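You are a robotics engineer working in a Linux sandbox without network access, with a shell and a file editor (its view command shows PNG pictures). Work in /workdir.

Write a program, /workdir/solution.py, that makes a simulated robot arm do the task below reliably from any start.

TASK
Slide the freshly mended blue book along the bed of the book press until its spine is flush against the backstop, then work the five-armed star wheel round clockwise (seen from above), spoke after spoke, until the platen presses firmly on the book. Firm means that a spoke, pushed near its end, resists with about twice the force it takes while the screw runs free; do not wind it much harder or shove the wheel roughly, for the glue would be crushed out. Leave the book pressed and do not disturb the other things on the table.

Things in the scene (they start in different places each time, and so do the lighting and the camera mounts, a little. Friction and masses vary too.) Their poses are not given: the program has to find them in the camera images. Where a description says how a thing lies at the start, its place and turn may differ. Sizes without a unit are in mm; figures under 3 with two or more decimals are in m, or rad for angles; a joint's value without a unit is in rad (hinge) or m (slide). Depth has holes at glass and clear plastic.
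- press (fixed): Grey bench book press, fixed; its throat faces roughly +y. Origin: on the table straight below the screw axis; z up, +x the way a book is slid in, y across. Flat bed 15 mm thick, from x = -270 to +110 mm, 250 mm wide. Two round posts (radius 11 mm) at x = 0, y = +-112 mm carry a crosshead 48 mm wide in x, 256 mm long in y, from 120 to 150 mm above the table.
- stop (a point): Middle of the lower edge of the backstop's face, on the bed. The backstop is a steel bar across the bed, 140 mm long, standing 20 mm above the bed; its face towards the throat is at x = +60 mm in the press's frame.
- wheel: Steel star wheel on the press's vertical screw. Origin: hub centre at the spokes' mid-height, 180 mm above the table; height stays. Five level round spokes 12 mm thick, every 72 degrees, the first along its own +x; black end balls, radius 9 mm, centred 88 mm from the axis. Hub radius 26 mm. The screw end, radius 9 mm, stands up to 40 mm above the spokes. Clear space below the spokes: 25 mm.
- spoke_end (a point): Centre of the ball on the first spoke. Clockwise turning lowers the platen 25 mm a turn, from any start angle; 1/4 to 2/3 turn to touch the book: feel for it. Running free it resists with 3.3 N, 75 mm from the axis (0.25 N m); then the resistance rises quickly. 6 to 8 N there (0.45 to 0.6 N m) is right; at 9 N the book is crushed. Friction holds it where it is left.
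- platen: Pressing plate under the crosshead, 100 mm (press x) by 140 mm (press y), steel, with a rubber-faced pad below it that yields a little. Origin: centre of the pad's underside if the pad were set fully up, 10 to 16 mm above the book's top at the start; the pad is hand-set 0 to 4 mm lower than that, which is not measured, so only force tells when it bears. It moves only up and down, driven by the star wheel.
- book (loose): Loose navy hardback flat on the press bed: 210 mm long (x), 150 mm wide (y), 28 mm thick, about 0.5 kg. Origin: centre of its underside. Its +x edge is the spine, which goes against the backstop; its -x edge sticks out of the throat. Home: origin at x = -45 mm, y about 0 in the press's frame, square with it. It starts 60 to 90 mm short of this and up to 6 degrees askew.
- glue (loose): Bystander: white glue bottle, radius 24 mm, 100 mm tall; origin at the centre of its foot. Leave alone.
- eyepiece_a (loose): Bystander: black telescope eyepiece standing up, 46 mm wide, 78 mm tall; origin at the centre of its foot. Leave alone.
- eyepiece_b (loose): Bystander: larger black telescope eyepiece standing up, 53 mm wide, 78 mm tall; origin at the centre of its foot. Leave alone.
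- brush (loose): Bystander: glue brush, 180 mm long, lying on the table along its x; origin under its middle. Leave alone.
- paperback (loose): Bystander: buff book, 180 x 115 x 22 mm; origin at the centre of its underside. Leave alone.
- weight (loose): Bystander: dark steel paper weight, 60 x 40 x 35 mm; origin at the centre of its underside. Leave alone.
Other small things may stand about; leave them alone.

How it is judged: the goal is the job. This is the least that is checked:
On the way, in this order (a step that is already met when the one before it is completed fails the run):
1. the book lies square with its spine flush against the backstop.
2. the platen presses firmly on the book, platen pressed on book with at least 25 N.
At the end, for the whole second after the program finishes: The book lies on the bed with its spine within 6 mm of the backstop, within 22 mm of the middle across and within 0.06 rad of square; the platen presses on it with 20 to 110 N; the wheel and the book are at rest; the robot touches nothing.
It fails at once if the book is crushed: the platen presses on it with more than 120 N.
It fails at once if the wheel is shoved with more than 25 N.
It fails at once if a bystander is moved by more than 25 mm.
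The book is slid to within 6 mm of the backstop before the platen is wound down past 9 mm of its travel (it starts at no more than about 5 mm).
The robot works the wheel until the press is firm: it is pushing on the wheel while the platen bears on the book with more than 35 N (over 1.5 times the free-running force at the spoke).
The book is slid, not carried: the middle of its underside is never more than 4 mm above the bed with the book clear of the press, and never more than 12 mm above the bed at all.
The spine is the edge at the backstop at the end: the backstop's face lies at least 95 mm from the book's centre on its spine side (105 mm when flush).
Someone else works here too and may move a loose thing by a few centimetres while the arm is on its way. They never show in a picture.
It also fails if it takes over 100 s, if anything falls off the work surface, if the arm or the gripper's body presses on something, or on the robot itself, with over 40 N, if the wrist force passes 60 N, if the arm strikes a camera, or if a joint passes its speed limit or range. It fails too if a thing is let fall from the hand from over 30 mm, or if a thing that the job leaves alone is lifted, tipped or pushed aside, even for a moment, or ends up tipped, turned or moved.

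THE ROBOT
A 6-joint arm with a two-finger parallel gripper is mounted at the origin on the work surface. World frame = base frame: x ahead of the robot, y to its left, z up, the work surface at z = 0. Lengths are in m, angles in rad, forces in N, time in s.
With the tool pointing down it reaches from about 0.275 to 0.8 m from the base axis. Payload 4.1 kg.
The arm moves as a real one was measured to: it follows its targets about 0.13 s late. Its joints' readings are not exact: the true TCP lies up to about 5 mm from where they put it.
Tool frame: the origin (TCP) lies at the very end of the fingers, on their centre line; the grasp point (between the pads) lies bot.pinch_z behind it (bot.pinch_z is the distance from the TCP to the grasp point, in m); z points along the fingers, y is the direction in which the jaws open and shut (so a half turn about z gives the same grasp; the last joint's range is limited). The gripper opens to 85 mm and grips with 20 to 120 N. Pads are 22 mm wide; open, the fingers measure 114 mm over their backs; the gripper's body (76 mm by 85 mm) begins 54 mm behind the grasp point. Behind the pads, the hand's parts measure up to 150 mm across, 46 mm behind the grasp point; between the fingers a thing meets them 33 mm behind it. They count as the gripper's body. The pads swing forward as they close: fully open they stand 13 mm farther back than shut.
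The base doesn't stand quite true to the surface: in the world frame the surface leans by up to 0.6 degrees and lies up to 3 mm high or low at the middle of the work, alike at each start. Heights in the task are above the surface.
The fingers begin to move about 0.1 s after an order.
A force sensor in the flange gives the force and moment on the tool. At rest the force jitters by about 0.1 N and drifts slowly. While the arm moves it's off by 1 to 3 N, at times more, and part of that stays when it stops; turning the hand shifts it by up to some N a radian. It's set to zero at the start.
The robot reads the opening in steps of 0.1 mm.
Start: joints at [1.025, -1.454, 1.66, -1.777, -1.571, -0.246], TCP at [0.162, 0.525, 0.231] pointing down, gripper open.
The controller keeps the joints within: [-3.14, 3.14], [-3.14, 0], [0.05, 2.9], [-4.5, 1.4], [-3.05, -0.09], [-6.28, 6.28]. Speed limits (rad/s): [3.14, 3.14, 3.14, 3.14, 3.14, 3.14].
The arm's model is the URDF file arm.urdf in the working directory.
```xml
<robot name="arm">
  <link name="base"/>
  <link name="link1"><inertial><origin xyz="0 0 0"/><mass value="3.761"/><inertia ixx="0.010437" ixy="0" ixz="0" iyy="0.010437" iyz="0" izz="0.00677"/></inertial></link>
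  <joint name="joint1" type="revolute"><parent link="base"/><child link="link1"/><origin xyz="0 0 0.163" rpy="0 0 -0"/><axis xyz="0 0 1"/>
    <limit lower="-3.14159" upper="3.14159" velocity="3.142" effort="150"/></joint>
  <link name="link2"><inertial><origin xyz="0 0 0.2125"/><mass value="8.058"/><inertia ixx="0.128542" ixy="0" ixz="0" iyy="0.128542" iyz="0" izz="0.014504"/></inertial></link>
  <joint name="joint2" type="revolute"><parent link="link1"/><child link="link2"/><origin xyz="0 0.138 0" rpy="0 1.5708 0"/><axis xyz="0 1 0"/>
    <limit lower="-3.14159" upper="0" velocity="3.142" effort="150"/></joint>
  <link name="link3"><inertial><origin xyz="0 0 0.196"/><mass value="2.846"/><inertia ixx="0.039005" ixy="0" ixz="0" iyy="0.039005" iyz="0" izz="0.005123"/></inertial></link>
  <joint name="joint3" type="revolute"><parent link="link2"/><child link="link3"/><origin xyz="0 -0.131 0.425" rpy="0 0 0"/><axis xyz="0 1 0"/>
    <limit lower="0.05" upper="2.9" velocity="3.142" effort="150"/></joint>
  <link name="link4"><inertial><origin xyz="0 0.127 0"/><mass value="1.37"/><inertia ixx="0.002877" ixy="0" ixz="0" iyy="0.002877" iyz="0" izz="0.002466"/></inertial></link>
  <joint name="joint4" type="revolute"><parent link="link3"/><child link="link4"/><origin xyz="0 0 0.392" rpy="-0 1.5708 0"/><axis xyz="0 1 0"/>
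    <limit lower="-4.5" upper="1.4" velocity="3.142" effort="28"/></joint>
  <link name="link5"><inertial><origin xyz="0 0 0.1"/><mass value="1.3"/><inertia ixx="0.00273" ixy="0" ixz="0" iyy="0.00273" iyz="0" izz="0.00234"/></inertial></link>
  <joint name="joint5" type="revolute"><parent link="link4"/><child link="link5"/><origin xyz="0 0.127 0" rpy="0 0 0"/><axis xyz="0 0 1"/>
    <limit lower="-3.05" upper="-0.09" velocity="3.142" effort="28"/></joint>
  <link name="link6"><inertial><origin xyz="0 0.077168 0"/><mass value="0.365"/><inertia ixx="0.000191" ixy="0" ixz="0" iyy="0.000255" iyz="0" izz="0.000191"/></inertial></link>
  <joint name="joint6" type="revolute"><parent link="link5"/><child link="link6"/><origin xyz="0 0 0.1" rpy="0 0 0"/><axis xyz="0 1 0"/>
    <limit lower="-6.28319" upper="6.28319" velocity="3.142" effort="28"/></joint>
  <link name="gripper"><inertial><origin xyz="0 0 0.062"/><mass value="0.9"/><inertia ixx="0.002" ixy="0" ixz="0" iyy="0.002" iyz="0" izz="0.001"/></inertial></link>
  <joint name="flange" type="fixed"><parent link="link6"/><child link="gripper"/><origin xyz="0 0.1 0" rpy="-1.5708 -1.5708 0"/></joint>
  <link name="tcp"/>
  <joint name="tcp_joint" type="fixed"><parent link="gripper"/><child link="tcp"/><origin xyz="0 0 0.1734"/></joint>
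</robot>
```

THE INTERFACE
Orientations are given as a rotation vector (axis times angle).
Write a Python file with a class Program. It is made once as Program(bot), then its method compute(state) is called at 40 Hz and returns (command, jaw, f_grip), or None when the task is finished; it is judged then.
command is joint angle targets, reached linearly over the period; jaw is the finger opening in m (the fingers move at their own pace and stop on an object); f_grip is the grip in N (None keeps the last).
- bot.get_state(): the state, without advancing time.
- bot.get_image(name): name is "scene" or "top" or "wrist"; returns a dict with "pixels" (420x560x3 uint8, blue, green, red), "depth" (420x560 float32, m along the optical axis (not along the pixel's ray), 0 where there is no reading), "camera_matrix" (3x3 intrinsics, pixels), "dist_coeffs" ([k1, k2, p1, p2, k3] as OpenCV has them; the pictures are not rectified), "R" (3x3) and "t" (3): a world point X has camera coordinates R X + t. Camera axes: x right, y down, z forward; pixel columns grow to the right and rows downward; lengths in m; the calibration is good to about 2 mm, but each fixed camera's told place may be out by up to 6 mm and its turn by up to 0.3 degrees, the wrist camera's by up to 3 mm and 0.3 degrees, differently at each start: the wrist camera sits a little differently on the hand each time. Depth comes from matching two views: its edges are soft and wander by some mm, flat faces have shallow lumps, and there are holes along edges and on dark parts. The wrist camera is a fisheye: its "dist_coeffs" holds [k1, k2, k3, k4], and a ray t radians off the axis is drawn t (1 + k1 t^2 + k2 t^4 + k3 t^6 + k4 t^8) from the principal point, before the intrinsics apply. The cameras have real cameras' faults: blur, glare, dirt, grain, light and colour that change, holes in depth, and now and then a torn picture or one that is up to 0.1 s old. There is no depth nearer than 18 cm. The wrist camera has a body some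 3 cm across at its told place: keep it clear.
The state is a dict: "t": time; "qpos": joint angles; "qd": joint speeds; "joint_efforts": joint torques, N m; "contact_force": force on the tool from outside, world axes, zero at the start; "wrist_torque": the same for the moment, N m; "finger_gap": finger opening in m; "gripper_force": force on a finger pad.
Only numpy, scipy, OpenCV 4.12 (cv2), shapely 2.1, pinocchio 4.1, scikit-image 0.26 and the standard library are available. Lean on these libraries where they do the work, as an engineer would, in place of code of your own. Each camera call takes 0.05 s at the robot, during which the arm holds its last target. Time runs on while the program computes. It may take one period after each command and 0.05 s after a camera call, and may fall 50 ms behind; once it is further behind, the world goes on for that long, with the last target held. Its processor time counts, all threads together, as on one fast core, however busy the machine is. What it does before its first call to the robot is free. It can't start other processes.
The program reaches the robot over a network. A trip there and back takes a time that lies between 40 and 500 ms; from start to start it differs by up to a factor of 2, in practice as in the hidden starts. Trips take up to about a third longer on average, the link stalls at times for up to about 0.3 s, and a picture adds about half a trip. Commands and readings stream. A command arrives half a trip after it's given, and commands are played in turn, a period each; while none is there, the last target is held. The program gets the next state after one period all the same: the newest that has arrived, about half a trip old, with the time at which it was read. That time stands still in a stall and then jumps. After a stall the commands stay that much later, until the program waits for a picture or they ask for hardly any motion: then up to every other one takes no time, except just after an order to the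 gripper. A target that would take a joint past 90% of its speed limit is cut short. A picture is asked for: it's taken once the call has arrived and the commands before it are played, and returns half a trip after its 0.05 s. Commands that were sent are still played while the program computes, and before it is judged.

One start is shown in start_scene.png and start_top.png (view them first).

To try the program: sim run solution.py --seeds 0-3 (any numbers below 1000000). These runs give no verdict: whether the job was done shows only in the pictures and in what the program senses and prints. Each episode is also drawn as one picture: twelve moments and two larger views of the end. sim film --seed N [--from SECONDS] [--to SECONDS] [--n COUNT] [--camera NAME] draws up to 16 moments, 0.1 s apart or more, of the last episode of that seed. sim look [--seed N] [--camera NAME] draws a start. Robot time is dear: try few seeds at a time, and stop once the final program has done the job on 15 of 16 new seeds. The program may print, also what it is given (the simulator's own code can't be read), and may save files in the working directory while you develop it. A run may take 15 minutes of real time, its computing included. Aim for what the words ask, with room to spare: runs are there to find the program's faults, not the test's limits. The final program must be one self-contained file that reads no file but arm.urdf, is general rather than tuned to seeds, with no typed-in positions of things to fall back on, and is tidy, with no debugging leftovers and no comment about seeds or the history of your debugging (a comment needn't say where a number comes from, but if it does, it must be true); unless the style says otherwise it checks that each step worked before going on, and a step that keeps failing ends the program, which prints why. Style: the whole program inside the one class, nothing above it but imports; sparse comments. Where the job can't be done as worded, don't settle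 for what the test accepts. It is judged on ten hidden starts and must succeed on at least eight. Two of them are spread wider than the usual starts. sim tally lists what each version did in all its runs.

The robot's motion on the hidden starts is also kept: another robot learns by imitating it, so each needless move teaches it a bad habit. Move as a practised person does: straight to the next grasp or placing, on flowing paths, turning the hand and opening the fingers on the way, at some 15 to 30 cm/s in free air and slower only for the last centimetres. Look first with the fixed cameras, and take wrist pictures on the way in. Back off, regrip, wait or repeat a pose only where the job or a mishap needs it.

View /workdir/start_scene.png

View /workdir/start_top.png

```bash
cd /workdir; ls -la; sim --help; cat arm.urdf | head -5; nproc; which python python3; python3 -c "import matplotlib; print(matplotlib.__version__)"
```

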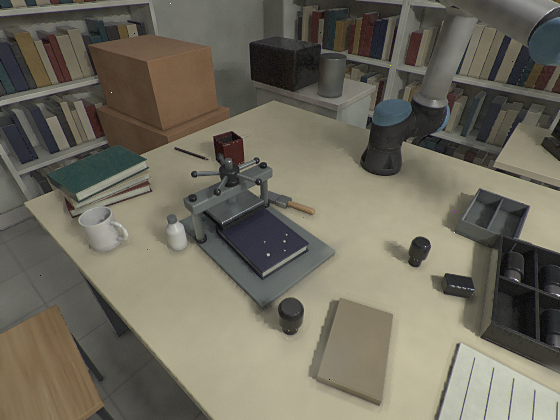

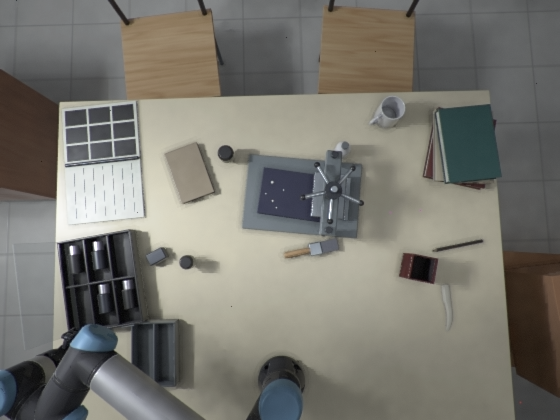

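```text
total 620
drwxr-xr-x  3 agent agent   4096 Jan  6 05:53 .
drwxr-xr-x 23 root  root    4096 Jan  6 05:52 ..
-rw-r--r--  1 agent agent   2853 Jan  1  1970 arm.urdf
drwxr-xr-x  2 agent agent   4096 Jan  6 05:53 pics
-rw-r--r--  1 agent agent 362526 Jan  1  1970 start_scene.png
-rw-r--r--  1 agent agent 249878 Jan  1  1970 start_top.png
usage: sim [-h] {run,look,film,tally} ...

positional arguments:
  {run,look,film,tally}

options:
  -h, --help            show this help message and exit
<robot name="arm">
  <link name="base"/>
  <link name="link1"><inertial><origin xyz="0 0 0"/><mass value="3.761"/><inertia ixx="0.010437" ixy="0" ixz="0" iyy="0.010437" iyz="0" izz="0.00677"/></inertial></link>
  <joint name="joint1" type="revolute"><parent link="base"/><child link="link1"/><origin xyz="0 0 0.163" rpy="0 0 -0"/><axis xyz="0 0 1"/>
    <limit lower="-3.14159" upper="3.14159" velocity="3.142" effort="150"/></joint>
4
/bin/python
/bin/python3
Traceback (most recent call last):
  File "<string>", line 1, in <module>
    import matplotlib; print(matplotlib.__version__)
    ^^^^^^^^^^^^^^^^^
ModuleNotFoundError: No module named 'matplotlib'
```

```bash
cd /workdir; sim run --help; sim look --help; sim film --help; ls pics
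mkdir -p data
cat > grab.py <<'E'
import numpy as np, pickle, time, os
class Program:
    def __init__(s, bot):
        s.bot=bot
        d={}
        st=bot.get_state(); print(st, bot.pinch_z, [a for a in dir(bot) if a[0]!='_'])
        for n in ['top','scene','wrist']:
            d[n]=bot.get_image(n); print(bot.get_state()['t'])
        d['top2']=bot.get_image('top');d['scene2']=bot.get_image('scene')
        d['state']=st
        pickle.dump(d,open('/workdir/data/g_%d.pkl'%(time.time()*1000),'wb'))
        for n in ['top','scene','wrist']:
            print({k:v for k,v in d[n].items() if k not in('pixels','depth')})
    def compute(s,state):
        return None
E
sim run grab.py --seeds 0-0; ls data pics
```

```text
usage: sim run [-h] [--seeds SEEDS] [--film] program

positional arguments:
  program

options:
  -h, --help     show this help message and exit
  --seeds SEEDS
  --film
usage: sim look [-h] [--seed SEED] [--camera CAMERA]

options:
  -h, --help       show this help message and exit
  --seed SEED
  --camera CAMERA
usage: sim film [-h] [--seed SEED] [--from START] [--to STOP] [--n N]
                [--camera CAMERA]

options:
  -h, --help       show this help message and exit
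  --seed SEED
  --from START
  --to STOP
  --n N
  --camera CAMERA
seed 0: ran (2.36 s)
  peaks (forces smoothed over 0.04 s; joint_speed as a share of its limit): {'wrist_N': 0.02, 'joint_speed': 0.0}
  printed:
    {'t': 0.0, 'qpos': array([ 1.024872, -1.453512,  1.660044, -1.777296, -1.5708  , -0.246168]), 'qd': array([ 0.00067729, -0.00043372, -0.00104637, -0.00063163, -0.00103693,
            0.00011225]), 'joint_efforts': array([ 7.03809098e-02, -2.78936716e+01, -2.26702181e+01, -2.52880665e+00,
            1.77836999e-03,  5.92744364e-03]), 'contact_force': array([0., 0., 0.]), 'wrist_torque': array([-2.77024004e-05, -3.89781624e-04,  2.35782958e-04]), 'gripper_force': 0.0, 'finger_gap': 0.08544} 0.0187 ['MotionError', 'get_image', 'get_state', 'pinch_z']
    0.15
    0.3667
    0.5583
    {'camera_matrix': array([[380.52   ,   0.     , 282.44875],
           [  0.     , 380.03   , 209.47375],
           [  0.     ,   0.     ,   1.     ]]), 'dist_coeffs': array([-5.412e-02,  6.110e-02, -9.800e-04, -9.000e-05, -2.060e-02]), 'R': array([[-0.00735192, -0.99993105,  0.00915681],
           [-0.99456773,  0.00636105, -0.10389687],
           [ 0.10383146, -0.00987091, -0.99454592]]), 't': array([-0.00849357,  0.55787418,  1.21067452])}
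    {'camera_matrix': array([[320.88875,   0.     , 280.62   ],
           [  0.     , 320.94125, 202.71   ],
           [  0.     ,   0.     ,   1.     ]]), 'dist_coeffs': array([-3.283e-02,  3.659e-02, -2.300e-04,  3.000e-05, -1.260e-02]), 'R': array([[-0.60431075,  0.79674739,  0.00145121],
           [ 0.51320782,  0.39064581, -0.76420781],
           [-0.60944749, -0.46107423, -0.64496846]]), 't': array([ 0.31984396, -0.18422764,  1.20123214])}
    {'camera_matrix': array([[232.001875,   0.      , 276.4025  ],
           [  0.      , 232.290625, 208.84375 ],
           [  0.      ,   0.      ,   1.      ]]), 'dist_coeffs': array([-1.84e-02, -1.22e-03, -1.33e-03,  4.00e-05]), 'R': array([[ 9.55428472e-01, -2.95221989e-01,  6.42066040e-04],
           [-2.80172360e-01, -9.06033445e-01,  3.17185821e-01],
           [-9.30584956e-02, -3.03228254e-01, -9.48363191e-01]]), 't': array([-0.00708784,  0.47987799,  0.55514699])}
1 run
data:
g_1799214805820.pkl

pics:
```

```bash
cd /workdir; sim run grab.py --seeds 1-11 | grep -A0 seed; ls data pics
cat > v.py <<'E'
import pickle,glob,cv2,numpy as np
fs=sorted(glob.glob('data/g_*.pkl'))
T=[];S=[]
for f in fs:
    d=pickle.load(open(f,'rb')); T.append(d['top']['pixels']);S.append(d['scene']['pixels'])
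g=lambda L:np.vstack([np.hstack(L[i:i+3]) for i in range(0,12,3)])
cv2.imwrite('t.png',g(T));cv2.imwrite('s.png',g(S))
E
python v.py
```

View /workdir/t.png

View /workdir/s.png

```text
seed 1: ran (2.5 s)
--
seed 2: ran (2.63 s)
--
seed 3: ran (2.6 s)
--
seed 4: ran (2.16 s)
--
seed 5: ran (2.53 s)
--
seed 6: ran (2.11 s)
--
seed 7: ran (2.16 s)
--
seed 8: ran (2.27 s)
--
seed 9: ran (2.27 s)
--
seed 10: ran (2.14 s)
--
seed 11: ran (2.72 s)
data:
g_1799214805820.pkl
g_1799214822653.pkl
g_1799214822992.pkl
g_1799214823411.pkl
g_1799214823461.pkl
g_1799214834086.pkl
g_1799214834330.pkl
g_1799214834549.pkl
g_1799214834882.pkl
g_1799214843530.pkl
g_1799214844155.pkl
g_1799214844365.pkl

pics:
```

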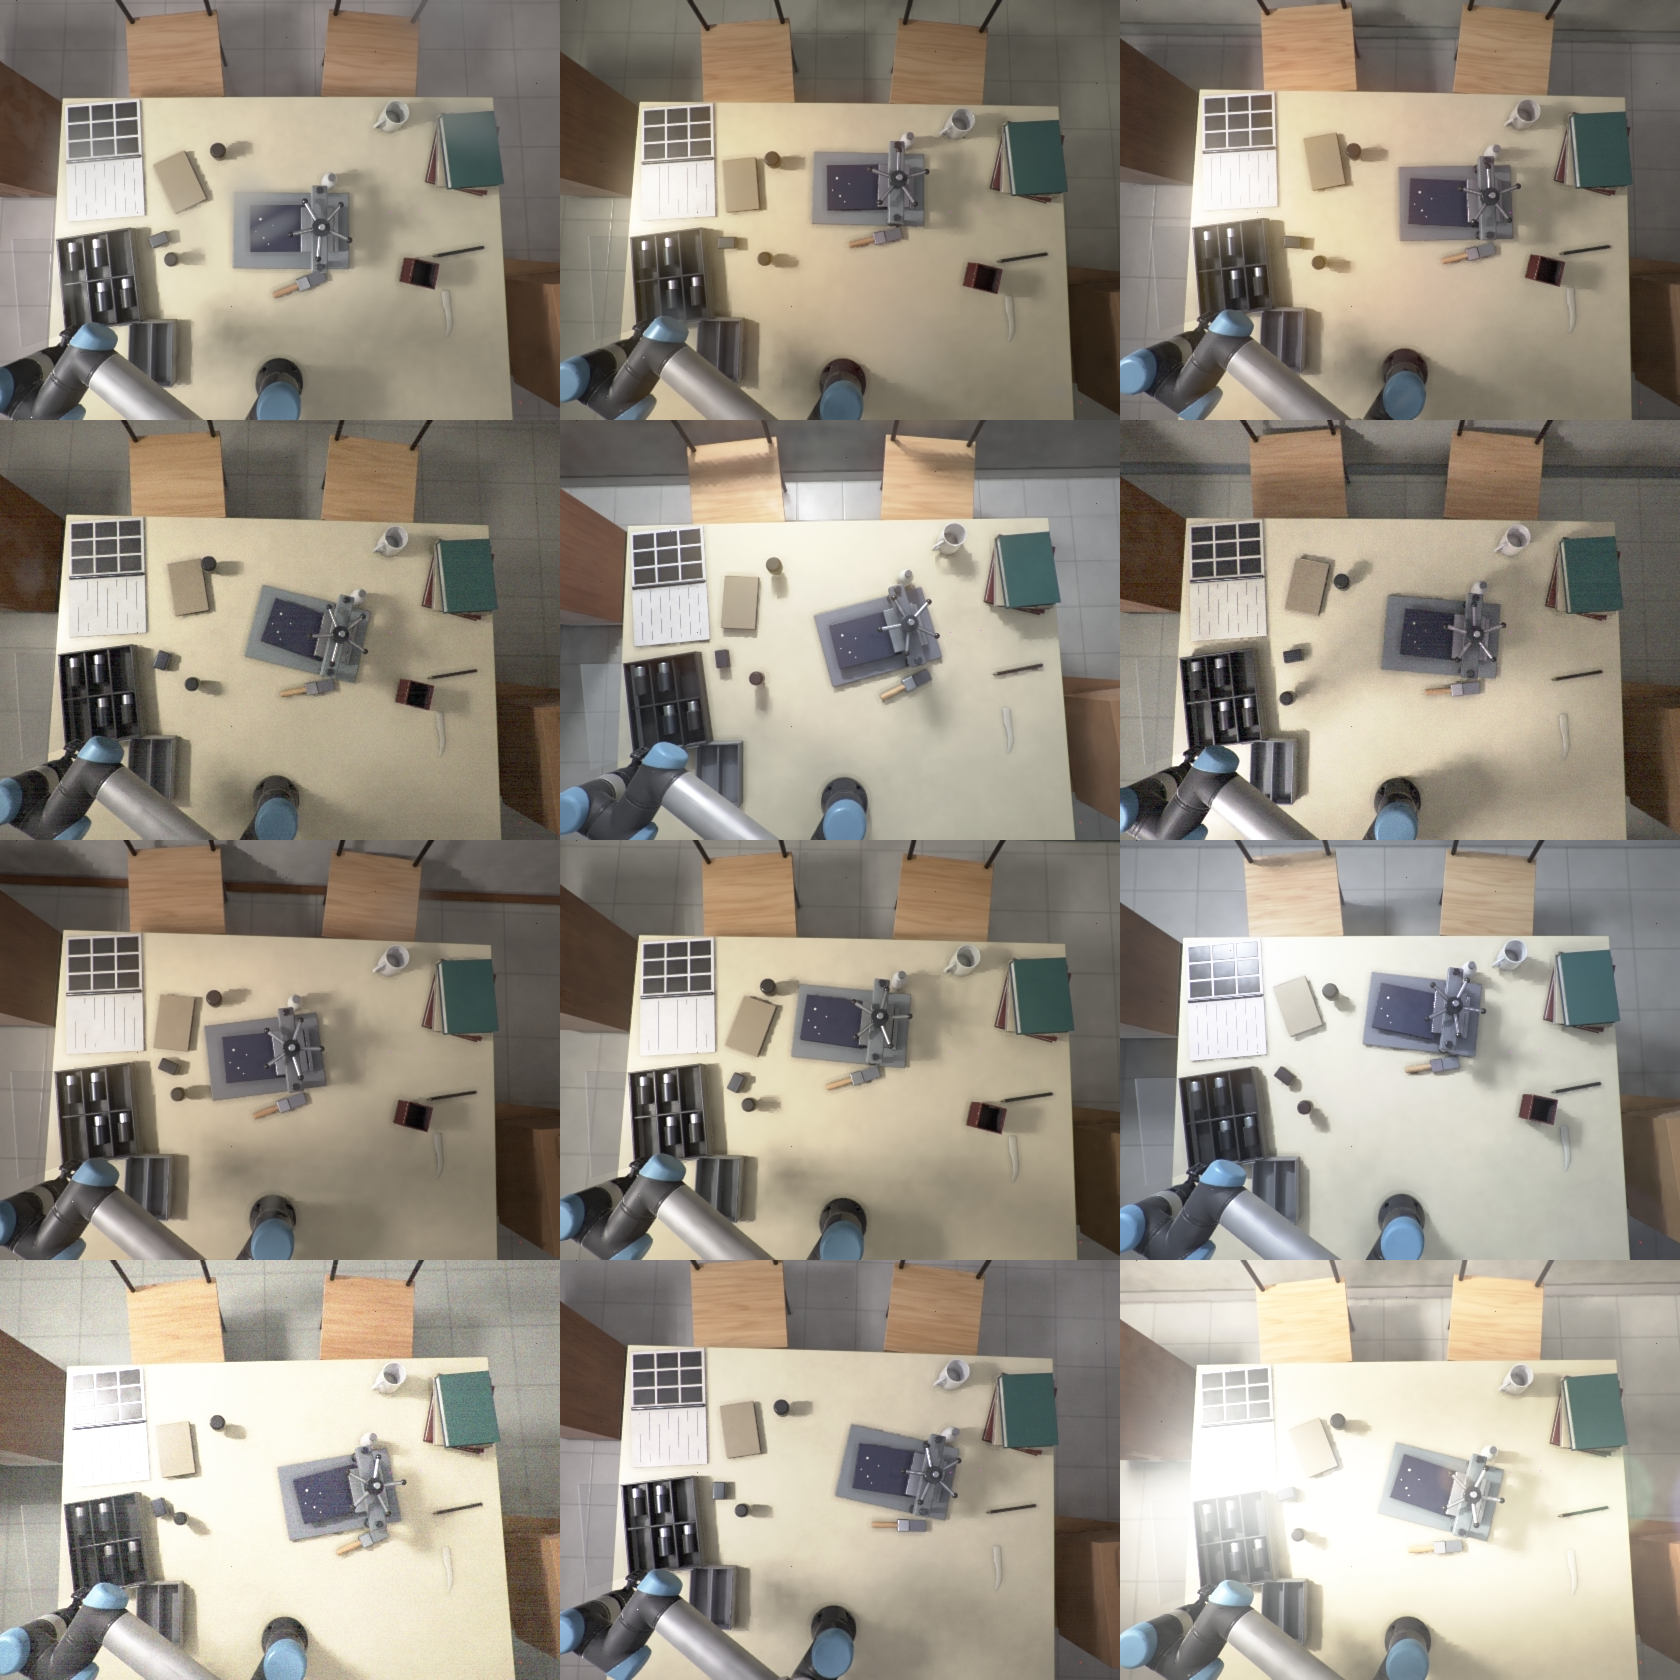

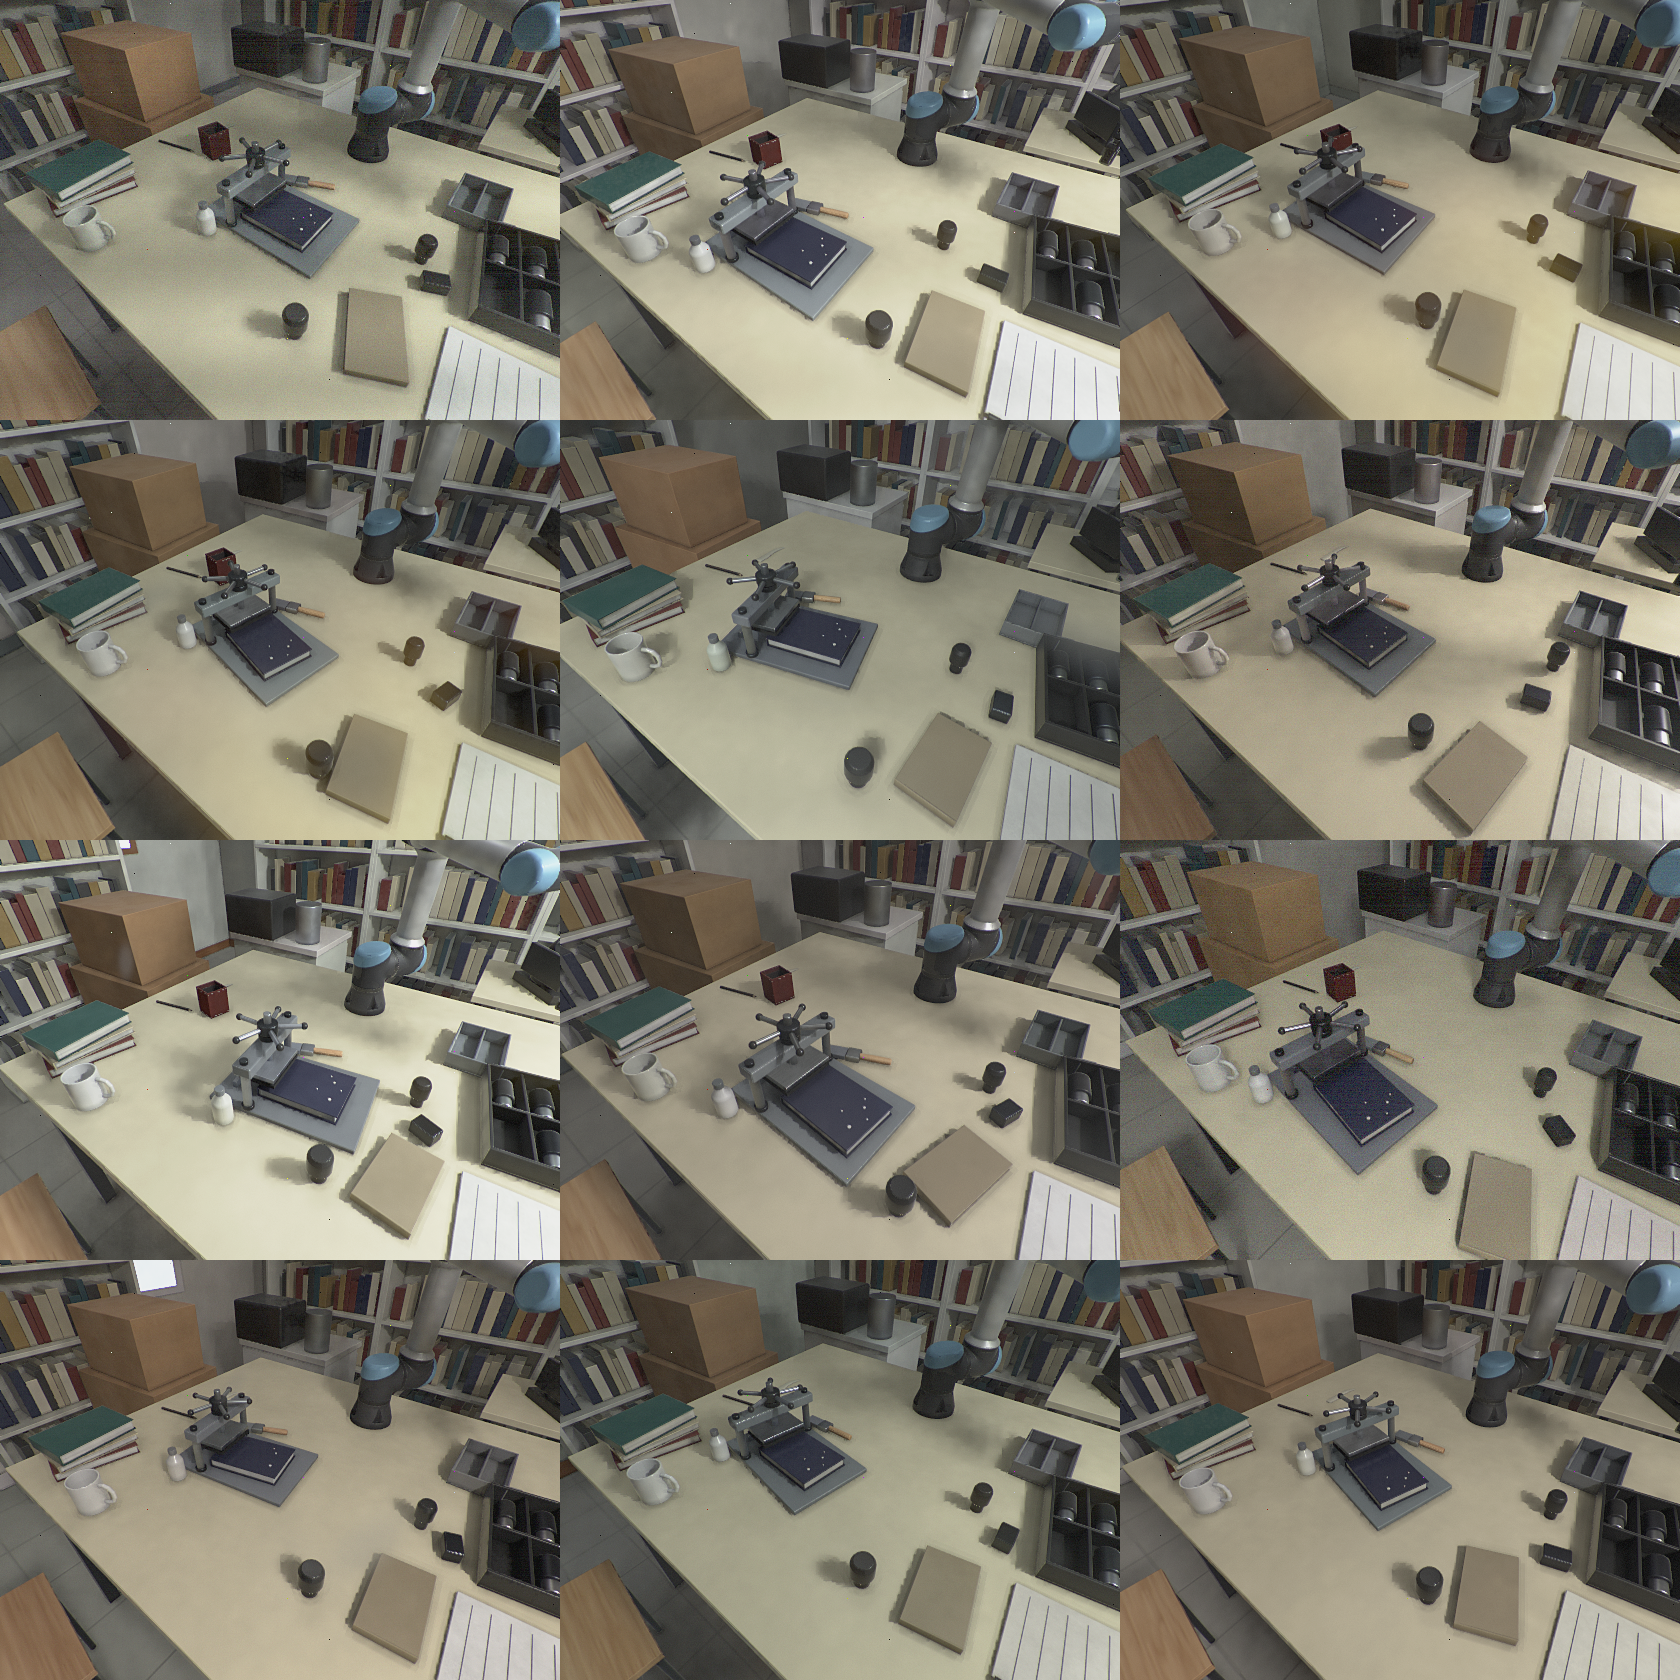

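```bash
cd /workdir; cat > v2.py <<'E'
import pickle,glob,cv2,numpy as np
fs=sorted(glob.glob('data/g_*.pkl'))
def cloud(im,fish=False):
    h,w=im['depth'].shape
    uv=np.stack(np.meshgrid(np.arange(w),np.arange(h)),-1).reshape(-1,1,2).astype(np.float64)
    n=(cv2.fisheye.undistortPoints if fish else cv2.undistortPoints)(uv,im['camera_matrix'],im['dist_coeffs']).reshape(h,w,2)
    P=np.dstack([n,np.ones((h,w))])*im['depth'][...,None]
    return (P-im['t'])@im['R']
def col(im,fish=False):
    P=cloud(im,fish); c=cv2.applyColorMap(np.clip((P[...,2]+.02)/.24*255,0,255).astype(np.uint8),cv2.COLORMAP_TURBO); c[im['depth']==0]=0;return c
if __name__=='__main__':
  rows=[]
  for i in (0,4,11):
    d=pickle.load(open(fs[i],'rb'))
    a=[cv2.resize(x[120:290,210:410],None,fx=2.5,fy=2.5,interpolation=cv2.INTER_NEAREST) for x in (d['top']['pixels'],col(d['top']))]
    a+=[cv2.resize(x[110:280,150:350],None,fx=2.5,fy=2.5,interpolation=cv2.INTER_NEAREST) for x in (d['scene']['pixels'],col(d['scene']))]
    rows.append(np.hstack(a))
  cv2.imwrite('t.png',np.vstack(rows))
  d=pickle.load(open(fs[0],'rb'))
  cv2.imwrite('s.png',np.hstack([d['wrist']['pixels'],col(d['wrist'],1)]))
  for n in('top','scene','wrist'):print(-d[n]['R'].T@d[n]['t'])
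  import pinocchio as pin
  m=pin.buildModelFromUrdf('arm.urdf');D=m.createData()
  pin.framesForwardKinematics(m,D,d['state']['qpos']);T=D.oMf[m.getFrameId('tcp')];print(T)
  print(T.rotation.T@(-d['wrist']['R'].T@d['wrist']['t']-T.translation)); print(T.rotation.T@d['wrist']['R'].T)
E
python v2.py
```

View /workdir/t.png

View /workdir/s.png

```text
[ 4.29075115e-01 -9.11934373e-05  1.26211056e+00]
[1.01992012 0.3709901  0.63350449]
[0.19288162 0.60102927 0.37427503]
  R =
    0.295284      0.95541 -1.39499e-05
     0.95541    -0.295284 -3.68984e-05
-3.93723e-05  -2.4324e-06           -1
  p =  0.16242 0.525435 0.231289

[ 0.0812129   0.00678132 -0.14298972]
[[ 6.47096677e-05 -9.48375885e-01 -3.17148507e-01]
 [ 9.99999790e-01 -1.43033452e-04  6.31751772e-04]
 [-6.44500992e-04 -3.17148482e-01  9.48375677e-01]]
```

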